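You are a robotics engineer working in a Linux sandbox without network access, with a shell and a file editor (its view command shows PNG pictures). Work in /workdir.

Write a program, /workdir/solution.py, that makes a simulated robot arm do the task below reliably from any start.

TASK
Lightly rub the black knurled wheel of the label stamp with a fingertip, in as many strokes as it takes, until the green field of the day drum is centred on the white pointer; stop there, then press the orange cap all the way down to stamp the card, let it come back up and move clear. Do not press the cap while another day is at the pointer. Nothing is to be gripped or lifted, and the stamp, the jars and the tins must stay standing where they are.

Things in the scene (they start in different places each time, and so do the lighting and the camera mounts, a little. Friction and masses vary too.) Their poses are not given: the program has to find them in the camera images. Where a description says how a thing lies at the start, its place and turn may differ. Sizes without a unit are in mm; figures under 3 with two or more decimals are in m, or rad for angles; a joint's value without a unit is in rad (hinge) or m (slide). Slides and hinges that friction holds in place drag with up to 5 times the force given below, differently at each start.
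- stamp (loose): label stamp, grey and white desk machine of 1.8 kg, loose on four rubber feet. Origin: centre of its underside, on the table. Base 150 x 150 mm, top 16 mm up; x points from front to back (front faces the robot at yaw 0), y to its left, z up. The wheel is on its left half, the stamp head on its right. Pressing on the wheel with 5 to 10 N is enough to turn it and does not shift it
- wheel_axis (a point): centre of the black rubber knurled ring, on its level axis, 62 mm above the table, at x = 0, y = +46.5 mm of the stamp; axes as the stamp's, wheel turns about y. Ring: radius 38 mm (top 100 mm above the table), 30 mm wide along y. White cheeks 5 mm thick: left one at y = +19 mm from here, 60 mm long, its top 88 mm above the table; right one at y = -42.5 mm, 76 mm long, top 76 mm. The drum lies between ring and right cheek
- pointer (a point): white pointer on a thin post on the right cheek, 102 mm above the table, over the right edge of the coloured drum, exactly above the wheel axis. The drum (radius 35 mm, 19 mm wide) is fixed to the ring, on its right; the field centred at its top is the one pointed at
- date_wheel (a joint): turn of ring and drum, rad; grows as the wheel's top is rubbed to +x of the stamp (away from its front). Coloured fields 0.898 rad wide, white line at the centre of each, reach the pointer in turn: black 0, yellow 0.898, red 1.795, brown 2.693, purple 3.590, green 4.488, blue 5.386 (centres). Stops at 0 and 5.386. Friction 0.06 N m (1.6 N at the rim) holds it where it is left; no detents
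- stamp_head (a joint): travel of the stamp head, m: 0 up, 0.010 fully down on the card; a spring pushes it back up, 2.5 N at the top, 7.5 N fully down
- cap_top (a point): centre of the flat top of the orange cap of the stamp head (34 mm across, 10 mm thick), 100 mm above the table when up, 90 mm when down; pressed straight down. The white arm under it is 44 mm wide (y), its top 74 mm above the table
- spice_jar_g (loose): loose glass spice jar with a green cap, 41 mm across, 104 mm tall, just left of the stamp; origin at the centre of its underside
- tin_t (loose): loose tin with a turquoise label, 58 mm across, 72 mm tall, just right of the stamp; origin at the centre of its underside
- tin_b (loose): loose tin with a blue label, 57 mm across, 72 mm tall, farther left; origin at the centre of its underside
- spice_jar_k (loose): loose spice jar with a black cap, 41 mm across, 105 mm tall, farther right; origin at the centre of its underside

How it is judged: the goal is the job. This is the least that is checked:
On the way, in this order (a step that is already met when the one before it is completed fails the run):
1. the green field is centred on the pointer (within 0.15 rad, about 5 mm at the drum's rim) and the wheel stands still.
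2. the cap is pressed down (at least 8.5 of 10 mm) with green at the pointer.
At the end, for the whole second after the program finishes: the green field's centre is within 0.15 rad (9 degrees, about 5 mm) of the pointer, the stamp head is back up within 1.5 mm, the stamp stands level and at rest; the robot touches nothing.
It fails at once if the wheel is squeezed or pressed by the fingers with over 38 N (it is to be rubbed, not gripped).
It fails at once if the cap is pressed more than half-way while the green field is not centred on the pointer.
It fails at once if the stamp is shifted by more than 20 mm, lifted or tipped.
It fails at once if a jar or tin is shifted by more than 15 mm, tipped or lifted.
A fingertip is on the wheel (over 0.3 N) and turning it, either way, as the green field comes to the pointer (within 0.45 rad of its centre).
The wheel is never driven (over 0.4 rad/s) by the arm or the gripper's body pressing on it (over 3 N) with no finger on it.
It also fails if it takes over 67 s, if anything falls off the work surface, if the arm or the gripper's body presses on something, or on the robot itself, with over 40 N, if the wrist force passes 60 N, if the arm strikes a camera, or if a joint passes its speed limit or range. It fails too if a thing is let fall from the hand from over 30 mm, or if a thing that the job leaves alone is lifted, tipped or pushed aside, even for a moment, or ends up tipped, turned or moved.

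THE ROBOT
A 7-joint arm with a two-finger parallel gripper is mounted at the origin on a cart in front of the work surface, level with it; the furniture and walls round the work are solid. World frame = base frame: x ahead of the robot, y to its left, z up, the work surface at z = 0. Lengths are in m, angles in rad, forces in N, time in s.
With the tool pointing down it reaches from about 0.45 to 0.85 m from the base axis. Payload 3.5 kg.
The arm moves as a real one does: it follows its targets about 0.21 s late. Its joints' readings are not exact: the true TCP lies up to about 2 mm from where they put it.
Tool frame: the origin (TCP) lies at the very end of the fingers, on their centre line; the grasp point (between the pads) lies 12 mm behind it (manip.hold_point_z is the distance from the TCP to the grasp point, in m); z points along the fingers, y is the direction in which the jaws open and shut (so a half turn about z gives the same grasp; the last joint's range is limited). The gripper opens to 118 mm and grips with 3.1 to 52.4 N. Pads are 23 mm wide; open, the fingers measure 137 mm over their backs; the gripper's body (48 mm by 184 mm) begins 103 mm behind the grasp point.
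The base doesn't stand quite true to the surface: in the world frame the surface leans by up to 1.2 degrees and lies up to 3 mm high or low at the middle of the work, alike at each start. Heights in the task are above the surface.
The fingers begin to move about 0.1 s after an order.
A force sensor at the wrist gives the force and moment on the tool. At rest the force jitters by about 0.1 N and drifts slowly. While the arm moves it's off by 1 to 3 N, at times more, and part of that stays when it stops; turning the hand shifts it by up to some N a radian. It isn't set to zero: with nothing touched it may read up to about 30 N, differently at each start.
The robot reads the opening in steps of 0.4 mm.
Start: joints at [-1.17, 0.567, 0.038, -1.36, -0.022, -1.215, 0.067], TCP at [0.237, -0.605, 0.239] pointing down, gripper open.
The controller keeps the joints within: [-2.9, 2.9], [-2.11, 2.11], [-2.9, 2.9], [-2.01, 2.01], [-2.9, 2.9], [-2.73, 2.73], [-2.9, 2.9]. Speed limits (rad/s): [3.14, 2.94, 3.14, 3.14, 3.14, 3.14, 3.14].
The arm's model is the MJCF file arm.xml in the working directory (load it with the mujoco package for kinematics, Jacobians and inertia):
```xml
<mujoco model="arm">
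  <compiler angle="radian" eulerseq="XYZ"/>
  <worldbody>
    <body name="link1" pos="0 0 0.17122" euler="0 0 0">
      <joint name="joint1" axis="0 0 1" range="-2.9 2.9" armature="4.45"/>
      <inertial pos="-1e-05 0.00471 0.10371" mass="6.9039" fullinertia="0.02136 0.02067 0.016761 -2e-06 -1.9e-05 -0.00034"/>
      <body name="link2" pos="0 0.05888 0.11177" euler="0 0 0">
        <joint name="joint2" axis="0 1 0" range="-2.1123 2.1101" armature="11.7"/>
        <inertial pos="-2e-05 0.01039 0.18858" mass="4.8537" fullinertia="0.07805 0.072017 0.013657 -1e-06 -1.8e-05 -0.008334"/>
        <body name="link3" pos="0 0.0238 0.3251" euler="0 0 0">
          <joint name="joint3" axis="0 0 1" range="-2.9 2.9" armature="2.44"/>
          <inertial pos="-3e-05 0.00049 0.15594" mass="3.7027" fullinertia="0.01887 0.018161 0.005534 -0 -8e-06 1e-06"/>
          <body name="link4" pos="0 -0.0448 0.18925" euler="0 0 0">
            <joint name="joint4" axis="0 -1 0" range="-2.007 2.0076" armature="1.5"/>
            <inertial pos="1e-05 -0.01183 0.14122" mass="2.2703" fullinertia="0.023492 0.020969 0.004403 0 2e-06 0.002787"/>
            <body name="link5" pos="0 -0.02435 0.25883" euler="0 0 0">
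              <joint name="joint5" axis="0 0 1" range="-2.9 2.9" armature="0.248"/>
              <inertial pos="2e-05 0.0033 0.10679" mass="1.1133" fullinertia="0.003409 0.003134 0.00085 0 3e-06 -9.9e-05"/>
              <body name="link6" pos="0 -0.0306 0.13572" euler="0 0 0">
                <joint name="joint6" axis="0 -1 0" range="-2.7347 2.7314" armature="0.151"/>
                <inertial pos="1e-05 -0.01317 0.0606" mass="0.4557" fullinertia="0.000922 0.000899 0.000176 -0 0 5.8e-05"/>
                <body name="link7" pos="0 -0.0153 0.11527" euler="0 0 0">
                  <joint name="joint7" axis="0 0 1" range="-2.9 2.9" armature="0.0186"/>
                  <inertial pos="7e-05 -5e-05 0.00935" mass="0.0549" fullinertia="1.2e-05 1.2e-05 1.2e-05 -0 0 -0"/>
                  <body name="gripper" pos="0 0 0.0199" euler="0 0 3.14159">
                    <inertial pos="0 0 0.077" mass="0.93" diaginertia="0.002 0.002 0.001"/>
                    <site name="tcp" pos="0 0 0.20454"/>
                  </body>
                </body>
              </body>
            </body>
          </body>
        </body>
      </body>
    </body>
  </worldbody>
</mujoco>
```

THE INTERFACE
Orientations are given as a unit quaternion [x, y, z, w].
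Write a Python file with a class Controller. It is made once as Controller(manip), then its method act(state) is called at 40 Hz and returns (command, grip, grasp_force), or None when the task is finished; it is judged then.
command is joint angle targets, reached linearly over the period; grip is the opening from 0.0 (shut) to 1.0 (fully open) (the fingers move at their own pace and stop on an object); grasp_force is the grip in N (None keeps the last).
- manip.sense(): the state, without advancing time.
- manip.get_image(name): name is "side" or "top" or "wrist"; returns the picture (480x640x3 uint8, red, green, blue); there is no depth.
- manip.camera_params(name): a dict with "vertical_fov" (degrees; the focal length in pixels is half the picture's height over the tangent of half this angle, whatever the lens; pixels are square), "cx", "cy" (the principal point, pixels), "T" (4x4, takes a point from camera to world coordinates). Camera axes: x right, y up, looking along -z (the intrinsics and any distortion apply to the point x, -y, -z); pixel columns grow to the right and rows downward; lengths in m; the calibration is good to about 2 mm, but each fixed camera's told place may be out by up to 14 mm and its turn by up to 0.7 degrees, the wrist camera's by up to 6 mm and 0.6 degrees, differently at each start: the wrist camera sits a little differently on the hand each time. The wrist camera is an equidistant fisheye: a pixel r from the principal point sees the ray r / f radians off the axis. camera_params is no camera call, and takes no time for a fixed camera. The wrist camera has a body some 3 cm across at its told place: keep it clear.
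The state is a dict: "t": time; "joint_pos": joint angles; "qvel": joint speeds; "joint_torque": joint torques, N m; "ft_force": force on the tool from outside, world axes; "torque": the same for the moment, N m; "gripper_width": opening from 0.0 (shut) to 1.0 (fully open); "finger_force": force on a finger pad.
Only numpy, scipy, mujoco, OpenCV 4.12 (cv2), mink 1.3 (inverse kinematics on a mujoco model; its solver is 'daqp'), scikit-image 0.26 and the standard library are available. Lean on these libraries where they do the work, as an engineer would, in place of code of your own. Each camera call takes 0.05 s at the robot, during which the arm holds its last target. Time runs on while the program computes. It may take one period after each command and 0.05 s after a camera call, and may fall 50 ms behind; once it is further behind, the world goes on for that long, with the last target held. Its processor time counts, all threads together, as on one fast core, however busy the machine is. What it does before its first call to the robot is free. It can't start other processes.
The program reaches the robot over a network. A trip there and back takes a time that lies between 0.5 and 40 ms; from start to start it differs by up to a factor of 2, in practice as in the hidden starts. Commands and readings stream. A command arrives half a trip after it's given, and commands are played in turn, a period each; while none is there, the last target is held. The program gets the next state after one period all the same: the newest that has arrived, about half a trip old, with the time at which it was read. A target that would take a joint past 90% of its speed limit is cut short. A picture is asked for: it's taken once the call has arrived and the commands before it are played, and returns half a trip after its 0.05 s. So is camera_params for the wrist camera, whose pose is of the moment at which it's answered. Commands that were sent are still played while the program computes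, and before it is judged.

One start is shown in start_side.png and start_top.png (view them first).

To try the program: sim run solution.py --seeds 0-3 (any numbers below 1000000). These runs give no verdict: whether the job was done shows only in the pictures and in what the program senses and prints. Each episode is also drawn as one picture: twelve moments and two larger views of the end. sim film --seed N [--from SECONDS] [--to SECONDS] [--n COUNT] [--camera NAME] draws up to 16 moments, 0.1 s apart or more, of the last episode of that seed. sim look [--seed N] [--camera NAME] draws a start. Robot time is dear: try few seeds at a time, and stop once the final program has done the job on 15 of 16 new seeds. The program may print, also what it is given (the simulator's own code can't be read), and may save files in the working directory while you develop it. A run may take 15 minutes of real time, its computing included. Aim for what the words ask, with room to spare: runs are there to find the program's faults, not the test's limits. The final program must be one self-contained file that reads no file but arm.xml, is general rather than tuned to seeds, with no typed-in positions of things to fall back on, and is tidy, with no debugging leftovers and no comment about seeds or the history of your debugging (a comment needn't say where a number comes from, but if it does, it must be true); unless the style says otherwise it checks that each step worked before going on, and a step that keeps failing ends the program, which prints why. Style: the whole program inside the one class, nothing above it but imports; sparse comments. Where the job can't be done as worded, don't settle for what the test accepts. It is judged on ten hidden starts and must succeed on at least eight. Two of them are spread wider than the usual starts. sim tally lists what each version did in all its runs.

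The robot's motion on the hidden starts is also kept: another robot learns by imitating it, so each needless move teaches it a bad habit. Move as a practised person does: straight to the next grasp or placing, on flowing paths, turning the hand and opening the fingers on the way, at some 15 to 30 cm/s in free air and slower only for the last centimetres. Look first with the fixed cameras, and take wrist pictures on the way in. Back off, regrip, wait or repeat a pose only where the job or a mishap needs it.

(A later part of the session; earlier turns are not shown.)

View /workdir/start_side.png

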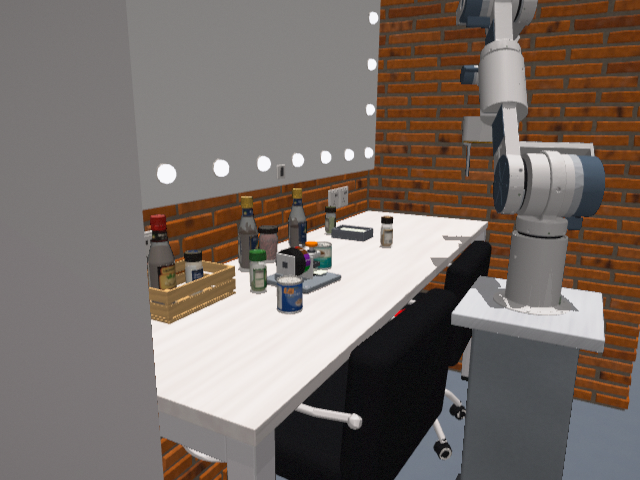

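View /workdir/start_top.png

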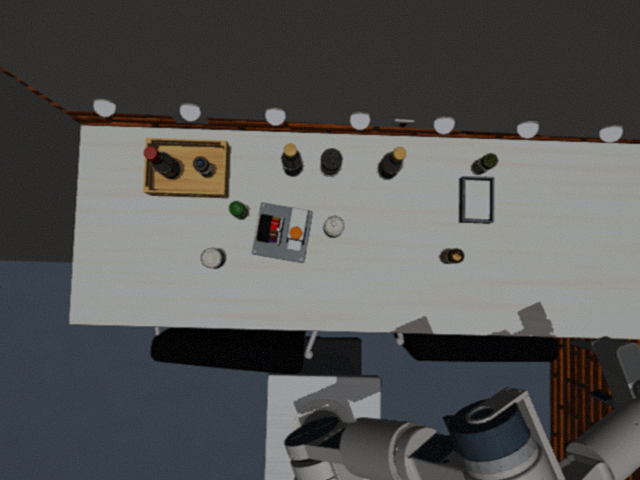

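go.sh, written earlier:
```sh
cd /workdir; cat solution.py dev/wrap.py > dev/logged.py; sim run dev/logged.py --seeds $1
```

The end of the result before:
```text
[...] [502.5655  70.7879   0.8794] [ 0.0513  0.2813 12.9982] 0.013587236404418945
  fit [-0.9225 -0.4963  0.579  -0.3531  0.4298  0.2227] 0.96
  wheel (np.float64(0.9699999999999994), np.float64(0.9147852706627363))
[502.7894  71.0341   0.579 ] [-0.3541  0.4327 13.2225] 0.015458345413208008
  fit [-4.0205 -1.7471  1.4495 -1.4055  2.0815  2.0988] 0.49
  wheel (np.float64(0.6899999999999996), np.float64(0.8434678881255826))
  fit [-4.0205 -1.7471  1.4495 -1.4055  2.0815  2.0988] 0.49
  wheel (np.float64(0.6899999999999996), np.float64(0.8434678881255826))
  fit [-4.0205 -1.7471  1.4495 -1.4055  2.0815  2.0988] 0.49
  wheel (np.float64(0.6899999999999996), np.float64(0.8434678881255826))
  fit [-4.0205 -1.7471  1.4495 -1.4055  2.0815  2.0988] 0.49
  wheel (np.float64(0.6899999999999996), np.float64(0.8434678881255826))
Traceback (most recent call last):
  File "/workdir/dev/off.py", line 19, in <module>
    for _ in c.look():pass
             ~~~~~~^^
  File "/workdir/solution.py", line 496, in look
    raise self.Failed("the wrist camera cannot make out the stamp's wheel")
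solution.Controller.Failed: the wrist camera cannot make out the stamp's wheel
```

```bash
cd /workdir; python - <<'E'
s=open('solution.py').read()
s=s.replace('''        turns = Rotation.from_euler("z", np.radians(np.arange(-180, 180, 2))).as_matrix()
''','''        if self.stamp is None:
            turns = Rotation.from_euler("z", np.radians(np.arange(-180, 180, 2))).as_matrix()
        else:
            turns = self.stamp[None, :3, :3]
''').replace("share < 0.5 or","share < 0.62 or").replace("best, stamp = 0.45, None","best, stamp = 0.3, None")
open('solution.py','w').write(s)
E
wc solution.py; python dev/off.py | tail -18; sh dev/go.sh 0
```

```text
  499  2974 25456 solution.py
  fit [-1.2829 -0.0789  0.9184  0.0343  0.262   0.9006] 0.85
  wheel (np.float64(0.9599999999999994), np.float64(0.9402327821444482))
[502.611   70.7658   0.9184] [ 0.0404  0.2633 13.0311] 0.010013580322265625
  fit [-0.4518 -0.5629  0.5772 -0.3902  0.1757  0.1892] 0.96
  wheel (np.float64(0.9699999999999994), np.float64(0.9147287239590458))
[502.7813  71.0354   0.5789] [-0.3506  0.4404 13.2208] 0.009453773498535156
  fit [ 0.0598  0.5653  0.9231  0.4006 -0.1248 -0.1152] 0.92
  wheel (np.float64(0.9399999999999996), np.float64(0.92305992893855))
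[502.7613  71.0886   0.9191] [ 0.0512  0.3147 13.1053] 0.008803606033325195
  fit [-0.1327 -0.5163  1.0626 -0.3688 -0.066   0.2521] 0.93
  wheel (np.float64(0.9599999999999994), np.float64(0.924849079370147))
[503.2619  71.2907   1.0628] [-0.3182  0.2489 13.3589] 0.009122610092163086
  fit [-0.0372 -0.1164  1.0274 -0.0194 -0.0868  0.0443] 0.93
  wheel (np.float64(0.9599999999999994), np.float64(0.9333870604252793))
[503.4445  71.0372   1.0282] [-0.3376  0.1619 13.404 ] 0.008905172348022461
  fit [-0.2598 -0.1743  1.1193 -0.0385 -0.0397 -0.0406] 0.91
  wheel (np.float64(0.9499999999999994), np.float64(0.9278999337100894))
[503.5261  71.1468   1.121 ] [-0.3763  0.1217 13.3634] 0.0086822509765625
seed 0: ran (8.48 s)
  peaks (forces smoothed over 0.04 s; joint_speed as a share of its limit): {'wrist_N': 37.33, 'joint_speed': 0.19}
  printed:
    t 0.00 look [509.   72.9   0. ] [ 0.    0.   12.13] angle 1.07 score 0.86 share 0.97 cpu 0.008 
    t 3.16 look [5.029e+02 7.050e+01 4.000e-01] [-0.52  0.33 13.29] angle 0.96 score 0.91 share 0.91 cpu 0.009 
    t 3.64 look [503.5  70.4   1. ] [-0.44  0.27 13.35] angle 0.96 score 0.92 share 0.97 cpu 0.008 
    Stopped: the force on the fingers is too high
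    /workdir/data/r1799220618866.pkl pad share 0.98 maxF wheel 37.2 cap 0.0
seed 0 drawn, picture: /workdir/pics/film_8_0.png
1 run
```

```bash
cd /workdir; cat > dev/tr.py <<'E'
import sys;sys.path[:0]=['dev','.'];from common import *
from solution import Controller as C
d=pickle.load(open(sys.argv[1],'rb'));a,b=float(sys.argv[2]),float(sys.argv[3]);st=int(sys.argv[4]) if len(sys.argv)>4 else 2
c=C.__new__(C);z=None
for l in [l for l in d['log'] if a<=l['t']<=b][::st]:
    c.stamp=l['stamp'];z=l['ft_force'] if z is None else z
    def sn(p):
        x,y,h=c.local(p)-c.AXIS;f=np.clip(x,-c.FLAT,c.FLAT);return '%6.1f %5.1f %5.1f | %6.1f %5.2f'%(x*1e3,y*1e3,h*1e3,c.along_wheel(1,p)*1e3,(np.hypot(x-f,h)-c.RING)*1e3)
    print('%.2f'%l['t'],l['phase'][:1] or '-',sn(l['cmd']),'||',sn(l['tcp']),'|| F %5.1f'%(2*l['finger_force']),np.round((l['ft_force']-z)@c.stamp[:3,:3],1),np.round((l['qc']-l['joint_pos'])[[0,1,3,5]]*1e3,1))
E
python dev/tr.py data/r1799220618866.pkl 3.6 8
```

```text
3.62 -  -39.0   0.0  50.0 |  -30.4 19.31 ||  -36.6 -12.2  70.0 |  -24.3 36.52 || F   0.0 [0. 0. 0.] [79.1 43.3 -6.6 45.6]
3.75 s  -39.3   0.5  48.1 |  -31.2 17.78 ||  -35.9  -1.6  59.2 |  -26.1 26.25 || F   0.0 [0.2 0.2 0. ] [36.3 23.8 -5.1 22.9]
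3.80 s  -39.0   0.5  46.4 |  -31.6 16.24 ||  -35.9  -0.2  56.3 |  -26.8 23.53 || F   0.0 [ 0.2 -0.2  0.3] [26.7 20.4 -5.1 19.8]
3.85 s  -38.5   0.5  44.5 |  -32.0 14.28 ||  -36.0   0.5  54.1 |  -27.5 21.59 || F   0.0 [ 0.1 -0.3  0.3] [19.4 19.5 -5.1 19.4]
3.90 s  -37.6   0.4  42.2 |  -32.4 11.89 ||  -36.0   0.9  52.5 |  -27.9 20.17 || F   0.0 [ 0.1 -0.4  0.1] [12.2 20.5 -5.1 20.2]
3.95 s  -36.3   0.3  39.9 |  -32.5  9.22 ||  -35.8   1.1  51.2 |  -28.1 18.92 || F   0.0 [0.  0.  0.4] [ 3.  21.9 -5.  21.3]
4.00 s  -34.8   0.1  38.0 |  -32.2  6.87 ||  -35.5   1.0  49.9 |  -28.4 17.56 || F   0.0 [-0.2  0.1  0.5] [-7.6 21.9 -5.  21. ]
4.05 s  -33.3   0.1  36.7 |  -31.8  4.97 ||  -35.1   0.8  48.2 |  -28.6 15.89 || F   0.0 [-0.  -0.2  0.6] [-18.2  20.2  -5.   19.2]
4.10 s  -32.0   0.0  35.9 |  -31.1  3.55 ||  -34.5   0.7  46.2 |  -28.9 13.87 || F   0.0 [ 0.1 -0.8  0.5] [-27.   17.   -5.   16.2]
4.15 s  -30.9   0.0  35.4 |  -30.5  2.59 ||  -33.9   0.7  44.2 |  -29.2 11.74 || F   0.0 [ 0.  -0.2  0.4] [-34.4  13.   -5.   12.6]
4.20 s  -30.2   0.0  35.1 |  -30.0  2.02 ||  -33.3   0.5  42.2 |  -29.5  9.73 || F   0.0 [ 0.1 -0.6  0.7] [-37.6   9.1  -5.    9.1]
4.25 s  -29.6  -0.0  34.3 |  -29.9  1.00 ||  -32.3   0.6  40.4 |  -29.4  7.73 || F   0.0 [-0.  -0.5  0.6] [-35.5   7.4  -5.    7.8]
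4.30 s  -29.4  -0.0  34.4 |  -29.6  1.00 ||  -31.0   0.8  39.0 |  -29.0  5.86 || F   0.0 [ 0.2 -0.3  0.4] [-30.9   4.7  -5.    5.1]
4.35 s  -29.1  -0.0  34.5 |  -29.4  1.00 ||  -29.8   1.1  38.0 |  -28.4  4.36 || F   0.0 [ 0.  -0.3  0. ] [-25.8   2.7  -5.    3.1]
4.40 s  -28.8  -0.0  34.4 |  -29.1  0.67 ||  -28.7   1.3  37.2 |  -27.9  3.22 || F   0.0 [-0.2  0.   0.3] [-21.9   1.9  -5.    2. ]
4.45 s  -28.4  -0.0  34.3 |  -28.9  0.46 ||  -27.8   1.1  36.7 |  -27.3  2.38 || F   0.0 [ 0.2 -0.1  0.2] [-18.7   1.2  -5.    1.1]
4.50 s  -28.1  -0.0  34.2 |  -28.6  0.28 ||  -27.2   0.7  36.4 |  -26.9  1.80 || F   0.0 [ 0.2 -0.3  0.4] [-16.4   0.7  -5.    0.5]
4.55 s  -27.8   0.0  34.1 |  -28.4  0.06 ||  -26.7   0.4  36.1 |  -26.5  1.40 || F   0.0 [ 0.2 -0.1  0.4] [-15.    0.5  -5.    0.2]
4.60 s  -27.5  -0.0  34.1 |  -28.1 -0.15 ||  -26.2   0.2  36.0 |  -26.2  1.08 || F   0.0 [ 0.2 -0.2  0.4] [-14.    0.4  -5.   -0. ]
4.65 s  -27.2  -0.0  34.0 |  -27.9 -0.36 ||  -25.8   0.1  35.9 |  -25.9  0.80 || F   0.0 [ 0.1 -0.2  0.3] [-12.3   0.6  -4.6  -0.2]
4.70 s  -26.9   0.0  33.9 |  -27.6 -0.57 ||  -25.4   0.1  35.8 |  -25.6  0.56 || F   0.0 [-0.1 -0.2  0.5] [-9.6  1.2 -3.9 -0.4]
4.75 s  -26.5   0.0  33.8 |  -27.4 -0.78 ||  -25.0   0.1  35.7 |  -25.3  0.32 || F   0.0 [-0.1 -0.4  0.7] [-7.   1.7 -3.2 -0.6]
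4.80 s  -26.2   0.0  33.7 |  -27.1 -0.98 ||  -24.7   0.2  35.5 |  -25.0  0.09 || F   0.0 [ 0.  -0.2  0.3] [-4.7  2.1 -2.4 -0.7]
4.85 s  -25.9  -0.0  33.6 |  -26.9 -1.19 ||  -24.5   0.2  35.4 |  -24.9 -0.13 || F   0.0 [ 0.  -0.4  0.4] [-3.   2.5 -1.7 -0.9]
4.90 s  -25.6   0.0  33.5 |  -26.6 -1.40 ||  -24.4   0.2  35.2 |  -24.8 -0.35 || F   0.0 [ 0.1 -0.2  0.4] [-1.9  2.7 -1.  -1. ]
4.95 s  -25.3  -0.0  33.5 |  -26.4 -1.59 ||  -24.4   0.1  34.9 |  -24.9 -0.58 || F   0.1 [ 0.1 -0.1  0.6] [-1.2  2.8 -0.3 -1.2]
5.00 s  -25.0  -0.0  33.4 |  -26.1 -1.77 ||  -24.4   0.1  34.7 |  -25.0 -0.81 || F   0.4 [-0.  -0.2  0.9] [-0.7  2.8  0.4 -1.4]
5.05 s  -24.8   0.0  33.3 |  -25.9 -1.95 ||  -24.5   0.1  34.4 |  -25.2 -1.04 || F   0.6 [-0.  -0.2  1.2] [-0.5  2.8  1.1 -1.6]
5.10 s  -24.5  -0.0  33.3 |  -25.6 -2.12 ||  -24.5   0.1  34.2 |  -25.4 -1.25 || F   0.8 [-0.  -0.1  1.3] [-0.4  2.8  1.7 -1.7]
5.15 s  -24.2  -0.0  33.2 |  -25.4 -2.29 ||  -24.6   0.0  33.9 |  -25.5 -1.46 || F   1.1 [-0.1 -0.1  1.5] [-0.4  2.7  2.4 -1.9]
5.20 s  -23.9  -0.0  33.1 |  -25.1 -2.45 ||  -24.7   0.0  33.6 |  -25.7 -1.66 || F   1.3 [ 0.1 -0.3  1.8] [-0.3  2.7  3.1 -2.1]
5.25 s  -23.6   0.0  33.1 |  -24.9 -2.59 ||  -24.8   0.0  33.4 |  -25.9 -1.86 || F   1.6 [ 0.1 -0.4  2.4] [-0.3  2.6  3.7 -2.3]
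5.30 s  -23.4  -0.0  33.0 |  -24.6 -2.71 ||  -24.9   0.0  33.2 |  -26.0 -2.04 || F   2.0 [ 0.6 -0.1  2.9] [-0.3  2.5  4.4 -2.6]
5.35 s  -23.1  -0.0  33.0 |  -24.4 -2.80 ||  -24.9   0.0  33.0 |  -26.2 -2.21 || F   2.7 [1.  0.1 4. ] [-0.3  2.4  5.  -2.9]
5.40 s  -22.8   0.0  33.1 |  -24.1 -2.87 ||  -25.0  -0.0  32.8 |  -26.3 -2.38 || F   3.4 [1.2 0.2 4.6] [-0.3  2.4  5.8 -3.4]
5.45 s  -22.3  -0.0  33.2 |  -23.4 -2.93 ||  -25.1  -0.0  32.6 |  -26.5 -2.52 || F   4.1 [1.5 0.1 5.8] [-0.3  2.5  7.4 -4.5]
5.50 s  -21.4  -0.0  33.5 |  -22.5 -2.95 ||  -25.1  -0.0  32.4 |  -26.6 -2.66 || F   4.9 [1.1 0.2 6.3] [-0.4  2.9  9.8 -6.1]
5.55 s  -20.4  -0.0  33.8 |  -21.3 -2.96 ||  -25.2  -0.0  32.2 |  -26.8 -2.79 || F   5.6 [0.9 0.3 7.3] [-0.5  3.5 12.8 -8.2]
5.60 s  -19.0  -0.0  34.1 |  -19.8 -2.94 ||  -25.3  -0.1  32.1 |  -26.9 -2.91 || F   6.5 [0.4 0.3 7.9] [ -0.6   4.4  16.7 -10.8]
5.65 s  -17.4  -0.0  34.6 |  -17.9 -2.86 ||  -25.4  -0.1  31.9 |  -27.1 -3.05 || F   7.7 [-0.2  0.7  9.1] [ -0.8   5.5  21.3 -13.8]
5.70 s  -15.6  -0.0  35.0 |  -15.9 -2.69 ||  -25.4  -0.1  31.6 |  -27.3 -3.23 || F   9.4 [-0.9  0.7 10.5] [ -0.9   6.7  26.4 -17.2]
5.75 s  -13.7  -0.0  35.0 |  -13.9 -2.87 ||  -26.1  -0.1  31.3 |  -28.0 -3.27 || F   8.1 [-0.3  1.1  9.5] [ -1.1   8.6  31.3 -18.1]
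5.80 s  -11.9  -0.0  35.3 |  -11.9 -2.72 ||  -27.0  -0.2  30.9 |  -29.2 -3.24 || F   9.2 [-0.9  2.  10.4] [ -1.2   9.8  36.3 -18.7]
5.85 s   -9.9  -0.0  35.3 |   -9.9 -2.69 ||  -28.2  -0.3  30.3 |  -30.6 -3.18 || F   9.1 [-1.2  2.4 10.2] [ -1.4  11.2  41.4 -18.4]
5.90 s   -7.9   0.0  35.3 |   -7.9 -2.70 ||  -29.4  -0.4  29.6 |  -32.1 -3.17 || F   9.1 [-1.7  2.6 10.5] [ -1.6  12.4  46.6 -18.1]
5.95 s   -5.9  -0.0  35.3 |   -5.9 -2.69 ||  -30.7  -0.5  28.7 |  -33.8 -3.17 || F   8.9 [-1.6  3.4 10.3] [ -1.7  13.3  51.8 -17.7]
6.00 s   -3.9  -0.0  35.4 |   -3.9 -2.62 ||  -31.9  -0.7  27.8 |  -35.5 -3.18 || F   9.2 [-2.5  3.6 10.2] [ -1.8  13.8  56.9 -17.4]
6.05 s   -1.9  -0.0  35.9 |   -1.9 -2.13 ||  -32.3  -0.8  27.3 |  -36.1 -3.37 || F  12.9 [-5.5  3.8 12.9] [ -1.9  13.5  60.3 -17. ]
6.10 s    0.1  -0.0  36.3 |    0.1 -1.69 ||  -32.0  -0.8  27.2 |  -36.0 -3.68 || F  16.3 [-8.7  4.7 14.5] [ -2.   13.2  62.1 -15.4]
6.15 s    2.1  -0.0  36.9 |    2.1 -1.14 ||  -31.6  -0.9  27.0 |  -35.8 -4.00 || F  20.1 [-12.1   5.1  16.7] [ -2.   12.7  63.7 -13.8]
6.20 s    4.1  -0.0  37.4 |    4.1 -0.56 ||  -31.3  -0.9  26.9 |  -35.5 -4.29 || F  23.0 [-15.3   5.7  18. ] [ -2.2  12.1  65.3 -12.2]
6.25 s    6.1  -0.0  38.0 |    6.1  0.02 ||  -30.9  -1.0  26.9 |  -35.2 -4.53 || F  25.4 [-18.6   6.3  18.5] [ -2.3  11.7  66.9 -10.4]
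6.30 s    6.0  -0.0  41.0 |    6.0  3.04 ||  -30.5  -1.0  27.0 |  -34.8 -4.74 || F  28.8 [-21.3   6.8  20.9] [ -2.2   4.8  65.  -11.6]
6.35 s    5.8  -0.0  45.3 |    5.8  7.31 ||  -29.7  -1.0  27.2 |  -33.9 -4.97 || F  33.4 [-23.7   7.3  25.1] [ -2.1  -4.   63.2 -15.7]
6.40 s    5.2  -0.1  50.8 |    5.2 12.80 ||  -28.6  -1.0  27.7 |  -32.5 -5.16 || F  37.0 [-25.2   7.6  28.3] [ -2.  -14.6  61.5 -22.5]
6.45 s    4.3  -0.1  57.5 |    4.3 19.51 ||  -26.9  -1.0  28.7 |  -30.3 -5.19 || F  35.8 [-23.4   7.5  28.3] [ -1.8 -26.5  60.1 -32.8]
6.50 s    2.8  -0.1  65.4 |    2.8 27.40 ||  -24.7  -1.0  30.0 |  -27.2 -5.01 || F  32.7 [-20.    6.7  27.4] [ -1.5 -39.9  58.5 -46.6]
6.55 s    1.0  -0.0  73.9 |    1.0 35.94 ||  -22.1  -0.9  31.6 |  -23.9 -4.53 || F  16.7 [-11.8   5.1  13.8] [ -1.1 -54.2  57.  -62.3]
6.60 s   -0.6  -0.0  81.3 |   -0.6 43.27 ||  -18.2  -1.0  34.3 |  -18.8 -2.95 || F   0.0 [ 0.1 -0.9 -0.2] [ -0.4 -64.   54.9 -78.1]
6.65 s   -1.9  -0.0  87.3 |   -1.9 49.34 ||  -15.8  -1.2  39.2 |  -15.6  1.46 || F   0.0 [ 0.4 -0.6 -0.6] [  0.3 -67.8  51.5 -82.8]
6.70 s   -2.9  -0.0  92.1 |   -2.9 54.12 ||  -13.7  -1.5  46.7 |  -13.2  8.81 || F   0.0 [ 0.7 -0.6  0.4] [  0.7 -65.3  45.4 -77.7]
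6.75 s   -3.5  -0.0  95.6 |   -3.5 57.59 ||  -10.8  -1.7  56.0 |  -10.8 18.00 || F   0.0 [ 0.3 -0.5  0.6] [  0.9 -57.6  37.9 -69.6]
6.80 s   -3.9  -0.0  97.7 |   -3.9 59.67 ||   -8.3  -1.8  65.5 |   -8.3 27.54 || F   0.0 [ 0.1 -0.5  0.7] [  0.9 -46.8  30.5 -58.9]
6.85 s   -3.9  -0.0  98.0 |   -3.9 60.02 ||   -6.8  -1.6  74.2 |   -6.8 36.24 || F   0.0 [ 0.8 -0.5  1.6] [  0.9 -34.   23.4 -45.3]
6.90 s   -3.9  -0.0  98.0 |   -3.9 60.02 ||   -6.0  -1.3  81.5 |   -6.0 43.52 || F   0.0 [-0.2 -0.2  1.9] [  0.9 -22.8  17.5 -32.6]
6.95 s   -3.9  -0.0  98.0 |   -3.9 60.02 ||   -5.6  -1.2  87.2 |   -5.6 49.20 || F   0.0 [-0.1 -0.2  1.4] [  0.9 -14.2  12.8 -22.2]
7.00 s   -3.9  -0.0  98.0 |   -3.9 60.02 ||   -5.3  -1.0  91.2 |   -5.3 53.22 || F   0.0 [ 0.  -0.1  1.1] [  0.9  -8.2   9.2 -14.6]
7.05 s   -3.9  -0.0  98.0 |   -3.9 60.02 ||   -5.1  -0.9  93.7 |   -5.1 55.73 || F   0.0 [ 0.  -0.5  1. ] [ 0.9 -4.7  6.6 -9.4]
7.10 s   -3.9  -0.0  98.0 |   -3.9 60.02 ||   -5.1  -0.8  95.1 |   -5.1 57.14 || F   0.0 [ 0.1 -0.   0.8] [ 0.9 -2.9  4.9 -5.9]
```

```bash
cd /workdir; python - <<'E'
import sys;sys.path[:0]=['dev','.'];from common import *
d=pickle.load(open('data/r1799220618866.pkl','rb'))
for l in d['log'][70::4]: print('%.2f'%l['t'],np.round(l['qc'],3),np.round(l['joint_pos'],3),np.round(l['joint_torque'],1))
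d=pickle.load(open('data/e1799220111244.pkl','rb'))
for l in d['log']:
  if 4.6<l['t']<6.6 and int(l['t']*40)%3==0: print('%.2f'%l['t'],l['qc'][3],l['joint_pos'][3],l['joint_torque'][3])
E
```

```text
1.93 [-0.472  0.355  0.039 -1.843 -0.017 -0.944 -0.023] [-0.608  0.379  0.039 -1.773 -0.02  -0.99  -0.022] [ 13.4 -46.1   0.3   1.7   1.5   1.8  -0.4]
2.03 [-0.418  0.348  0.039 -1.866 -0.017 -0.927 -0.022] [-0.557  0.369  0.039 -1.801 -0.02  -0.972 -0.023] [ 13.5 -45.2   0.3   1.6   1.5   1.8  -0.4]
2.13 [-0.363  0.343  0.039 -1.888 -0.017 -0.911 -0.019] [-0.504  0.36   0.039 -1.827 -0.02  -0.955 -0.023] [ 13.6 -44.4   0.4   1.6   1.5   1.8  -0.4]
2.23 [-0.306  0.339  0.039 -1.908 -0.017 -0.895 -0.015] [-0.45   0.352  0.039 -1.851 -0.02  -0.938 -0.023] [ 13.7 -43.6   0.4   1.6   1.5   1.8   0. ]
2.33 [-0.249  0.336  0.039 -1.927 -0.017 -0.879 -0.01 ] [-0.396  0.346  0.039 -1.874 -0.02  -0.922 -0.023] [ 13.7 -42.9   0.5   1.6   1.5   1.8   0.4]
2.43 [-0.191  0.335  0.039 -1.943 -0.017 -0.864 -0.005] [-0.34   0.341  0.039 -1.895 -0.02  -0.905 -0.019] [ 13.8 -42.2   0.5   1.6   1.6   1.8   0.4]
2.53 [-0.133  0.336  0.039 -1.957 -0.017 -0.849  0.001] [-0.284  0.337  0.039 -1.915 -0.02  -0.889 -0.015] [ 13.8 -41.6   0.6   1.6   1.5   1.8   0.4]
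2.63 [-0.074  0.338  0.039 -1.968 -0.018 -0.835  0.008] [-0.226  0.335  0.039 -1.932 -0.02  -0.874 -0.01 ] [ 13.8 -41.    0.6   1.6   1.4   1.8   0.4]
2.73 [-0.015  0.343  0.039 -1.978 -0.018 -0.822  0.015] [-0.168  0.335  0.039 -1.947 -0.02  -0.859 -0.005] [ 13.9 -38.8   0.6   1.6   1.3   1.8   0.4]
2.83 [ 0.045  0.348  0.039 -1.984 -0.019 -0.809  0.022] [-0.11   0.335  0.039 -1.96  -0.02  -0.845  0.002] [ 13.8 -26.8   0.6   1.6   1.1   1.8   0.4]
2.93 [ 0.104  0.356  0.039 -1.988 -0.019 -0.798  0.029] [-0.051  0.335  0.039 -1.971 -0.02  -0.831  0.008] [13.7 -6.8  0.7  1.7  0.9  1.8  0.4]
3.03 [ 0.16   0.365  0.039 -1.989 -0.02  -0.787  0.035] [ 0.008  0.337  0.039 -1.979 -0.02  -0.818  0.015] [13.6 -3.9  0.7  1.6  0.6  1.8  0.4]
3.13 [ 0.205  0.374  0.039 -1.989 -0.02  -0.78   0.044] [ 0.067  0.343  0.039 -1.985 -0.02  -0.806  0.022] [12.7 -6.9  0.6  1.8  0.3  1.7  0.4]
3.32 [ 0.235  0.381  0.039 -1.994 -0.021 -0.766  0.068] [ 0.165  0.358  0.039 -1.989 -0.02  -0.788  0.034] [ -0.1 -14.1   0.3   1.5  -0.2   1.6   0.4]
3.42 [ 0.261  0.394  0.037 -2.007 -0.021 -0.741  0.086] [ 0.195  0.364  0.039 -1.989 -0.02  -0.782  0.043] [ 9.3 -5.6  0.1  0.8 -0.4  1.8  0.4]
3.52 [ 0.311  0.416 -0.013 -2.007  0.008 -0.719  0.064] [ 0.22   0.372  0.039 -1.993 -0.02  -0.771  0.058] [10.9 -3.5 -0.1 -0.1 -0.8  1.9  0.5]
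3.62 [ 0.328  0.428 -0.034 -2.007  0.021 -0.707  0.049] [ 0.249  0.385  0.036 -2.    -0.02  -0.753  0.069] [ 15.1  -3.8 -15.9   1.4   2.3   1.8   0.4]
3.80 [ 0.334  0.435 -0.042 -2.007  0.027 -0.7    0.044] [ 0.307  0.414 -0.009 -2.002  0.006 -0.72   0.06 ] [  3.4 -20.6  -6.5  -8.1   1.5   1.7  -0.4]
3.90 [ 0.334  0.444 -0.042 -2.007  0.028 -0.691  0.042] [ 0.321  0.423 -0.024 -2.002  0.015 -0.711  0.053] [  7.1 -14.7  -7.9 -11.5   1.6   1.7  -0.4]
4.00 [ 0.321  0.452 -0.027 -2.007  0.019 -0.683  0.051] [ 0.329  0.43  -0.034 -2.002  0.022 -0.704  0.048] [  7.   -8.9  -7.6 -14.3   1.6   1.8  -0.4]
4.10 [ 0.304  0.455 -0.005 -2.007  0.003 -0.68   0.065] [ 0.331  0.438 -0.038 -2.002  0.024 -0.696  0.046] [  0.3 -10.7  -4.5 -17.4   1.3   1.7  -0.4]
4.20 [ 0.291  0.455  0.012 -2.007 -0.008 -0.679  0.076] [ 0.329  0.446 -0.036 -2.002  0.024 -0.688  0.047] [-14.4 -15.9  10.4 -20.8  -2.7   1.7   0.4]
4.30 [ 0.286  0.457  0.018 -2.007 -0.013 -0.678  0.08 ] [ 0.317  0.452 -0.02  -2.002  0.014 -0.683  0.058] [-10.8 -17.4   6.5 -24.2  -2.4   1.7   0.4]
4.40 [ 0.281  0.456  0.024 -2.007 -0.017 -0.679  0.085] [ 0.303  0.454 -0.002 -2.002  0.002 -0.681  0.068] [ -8.3 -15.    4.1 -27.4  -2.4   1.7   0.4]
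4.50 [ 0.276  0.456  0.031 -2.007 -0.021 -0.679  0.089] [ 0.293  0.455  0.01  -2.002 -0.006 -0.679  0.075] [ -8.2 -14.8   5.  -30.5  -2.4   1.7   0.4]
4.60 [ 0.272  0.456  0.037 -2.007 -0.026 -0.679  0.093] [ 0.286  0.456  0.018 -2.002 -0.013 -0.679  0.081] [ -8.7 -14.    5.5 -33.6  -2.4   1.7   0.4]
4.70 [ 0.27   0.457  0.039 -2.006 -0.027 -0.679  0.094] [ 0.28   0.456  0.026 -2.002 -0.018 -0.679  0.086] [ -9.  -13.7   5.5 -36.7  -2.4   1.7   0.4]
4.80 [ 0.27   0.458  0.039 -2.004 -0.027 -0.679  0.094] [ 0.275  0.456  0.032 -2.002 -0.022 -0.679  0.09 ] [ -8.2 -13.2   4.9 -39.4  -2.4   1.6   0.4]
4.90 [ 0.27   0.459  0.039 -2.003 -0.027 -0.68   0.094] [ 0.272  0.457  0.036 -2.002 -0.025 -0.679  0.092] [ -8.2 -13.2   4.9 -41.   -2.4   1.5   0.4]
5.00 [ 0.27   0.46   0.039 -2.002 -0.027 -0.68   0.094] [ 0.271  0.457  0.038 -2.002 -0.026 -0.679  0.093] [ -8.6 -13.4   5.2 -41.1  -2.4   1.3   0.4]
5.10 [ 0.27   0.461  0.039 -2.    -0.027 -0.68   0.094] [ 0.27   0.459  0.038 -2.002 -0.027 -0.679  0.094] [ -8.8 -13.3   5.3 -40.6  -2.4   1.1   0.4]
5.20 [ 0.27   0.462  0.039 -1.999 -0.027 -0.681  0.094] [ 0.27   0.46   0.038 -2.002 -0.027 -0.679  0.094] [ -8.9 -13.1   5.3 -39.1  -2.3   0.8   0.4]
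5.30 [ 0.27   0.463  0.039 -1.998 -0.027 -0.681  0.094] [ 0.27   0.461  0.038 -2.002 -0.027 -0.679  0.094] [ -8.9 -12.7   5.3 -36.7  -2.3   0.4   0.4]
5.40 [ 0.27   0.464  0.039 -1.996 -0.027 -0.682  0.094] [ 0.27   0.461  0.039 -2.002 -0.027 -0.679  0.094] [ -9.  -11.8   5.3 -33.4  -2.3  -0.1   0.4]
5.50 [ 0.27   0.465  0.039 -1.992 -0.027 -0.685  0.094] [ 0.27   0.462  0.039 -2.002 -0.028 -0.679  0.094] [ -9.1 -11.    5.3 -29.8  -2.2  -0.5   0.4]
5.60 [ 0.269  0.467  0.039 -1.985 -0.027 -0.689  0.093] [ 0.27   0.463  0.039 -2.002 -0.027 -0.679  0.094] [ -9.2 -10.2   5.3 -26.3  -2.3  -0.9   0.4]
5.70 [ 0.269  0.471  0.039 -1.976 -0.027 -0.696  0.093] [ 0.27   0.464  0.039 -2.002 -0.027 -0.679  0.094] [ -9.4  -8.7   5.3 -20.3  -2.3  -1.9   0.3]
5.80 [ 0.269  0.475  0.039 -1.966 -0.027 -0.701  0.092] [ 0.27   0.465  0.039 -2.002 -0.027 -0.683  0.094] [-10.   -8.2   5.3 -10.1  -2.2  -1.5   0.2]
5.90 [ 0.268  0.481  0.039 -1.955 -0.028 -0.706  0.092] [ 0.27   0.468  0.039 -2.002 -0.027 -0.688  0.094] [-10.6  -8.    5.3   2.9  -2.2  -1.3   0.1]
6.00 [ 0.268  0.486  0.039 -1.945 -0.028 -0.711  0.091] [ 0.27   0.472  0.039 -2.002 -0.027 -0.694  0.094] [-10.9  -8.8   5.3  16.6  -2.3  -1.   -0.1]
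6.10 [ 0.267  0.49   0.039 -1.933 -0.028 -0.719  0.09 ] [ 0.269  0.477  0.039 -1.995 -0.027 -0.703  0.094] [-11.2  -8.7   5.3  18.2  -2.3   0.9  -0.2]
6.20 [ 0.267  0.494  0.039 -1.922 -0.028 -0.727  0.09 ] [ 0.269  0.482  0.039 -1.987 -0.027 -0.714  0.094] [-11.9  -9.4   5.3  21.7  -2.4   3.   -0.3]
6.30 [ 0.267  0.491  0.039 -1.913 -0.027 -0.738  0.089] [ 0.269  0.486  0.039 -1.978 -0.027 -0.726  0.093] [-12.5 -10.    5.3  25.3  -2.4   4.9  -0.3]
6.40 [ 0.267  0.475  0.039 -1.907 -0.026 -0.76   0.088] [ 0.269  0.49   0.039 -1.968 -0.027 -0.737  0.093] [-12.9 -11.5   5.3  25.7  -2.3   6.2  -0.4]
6.50 [ 0.267  0.451  0.039 -1.899 -0.024 -0.792  0.087] [ 0.269  0.491  0.039 -1.958 -0.027 -0.745  0.092] [-12.5 -37.5   5.2  22.2  -2.    4.5  -0.4]
6.60 [ 0.268  0.423  0.039 -1.892 -0.022 -0.827  0.086] [ 0.268  0.487  0.039 -1.947 -0.027 -0.749  0.091] [ -8.4 -68.1   5.   16.5  -1.4  -2.5  -0.4]
6.70 [ 0.268  0.405  0.039 -1.886 -0.02  -0.851  0.085] [ 0.267  0.47   0.039 -1.932 -0.027 -0.773  0.089] [ -8.  -67.2   5.   18.1   0.1  -1.9  -0.4]
6.80 [ 0.268  0.396  0.039 -1.882 -0.02  -0.863  0.085] [ 0.267  0.443  0.039 -1.913 -0.027 -0.804  0.088] [ -7.8 -45.6   4.9  16.1   1.9  -1.9  -0.4]
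6.90 [ 0.268  0.396  0.039 -1.882 -0.02  -0.864  0.085] [ 0.267  0.419  0.039 -1.9   -0.024 -0.831  0.086] [ -6.8 -34.9   5.   16.4   1.6  -1.7  -0.4]
7.00 [ 0.268  0.396  0.039 -1.882 -0.02  -0.864  0.085] [ 0.267  0.404  0.039 -1.891 -0.022 -0.85   0.086] [ -5.9 -33.7   4.9  16.5   1.6  -1.6  -0.4]
7.10 [ 0.268  0.396  0.039 -1.882 -0.02  -0.864  0.085] [ 0.267  0.399  0.039 -1.887 -0.021 -0.858  0.085] [ -5.1 -40.2   4.8  17.    1.6  -1.6  -0.4]
4.65 -1.9529331787124928 -1.861003563708311 0.7520056249048926
4.72 -1.978814330829494 -1.885830201943656 0.5907049340604492
4.80 -2.0020403290470883 -1.9117230399778269 0.6098739972362858
4.88 -2.006999999922505 -1.9380216135114743 0.8519459301891763
4.95 -2.007 -1.9633809086901626 2.0909612216467552
5.03 -2.007 -1.9834778889729607 3.604937313284796
5.10 -2.007 -1.9950136193726489 2.8716655889948277
5.17 -2.007 -2.00085061754082 2.458803230328367
5.25 -2.007 -2.0019278291422844 -2.3673634495772853
5.33 -2.007 -2.001928664289738 -5.142908526302456
5.40 -2.007 -2.0019412752347834 -7.638105113315385
5.47 -2.007 -2.001948036115734 -9.686887685769287
5.55 -2.007 -2.001950103916059 -12.488349364479173
5.62 -2.007 -2.00196228515421 -15.01127614490268
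5.70 -2.007 -2.001971947639455 -17.318078035339756
5.87 -2.007 -2.0019952021405576 -22.4507806813194
5.94 -2.007 -2.0020008865120165 -24.307026768570548
6.02 -2.007 -2.0020072500006614 -27.272091891828033
6.09 -1.9909092108479414 -2.0020195034415553 -28.558514177024094
6.17 -1.9646655925062064 -2.002019419788671 -27.193062878155082
6.24 -1.9358027406033147 -2.002017685477735 -11.605484779602484
6.32 -1.9055847319133048 -2.001909874386253 14.4607631183289
6.39 -1.8753528763115617 -1.991460378526914 25.463121821090795
6.47 -1.8465321738229956 -1.9637975055331838 18.16613004338432
6.54 -1.8206291742573173 -1.9353999328003895 18.697665649417836
```

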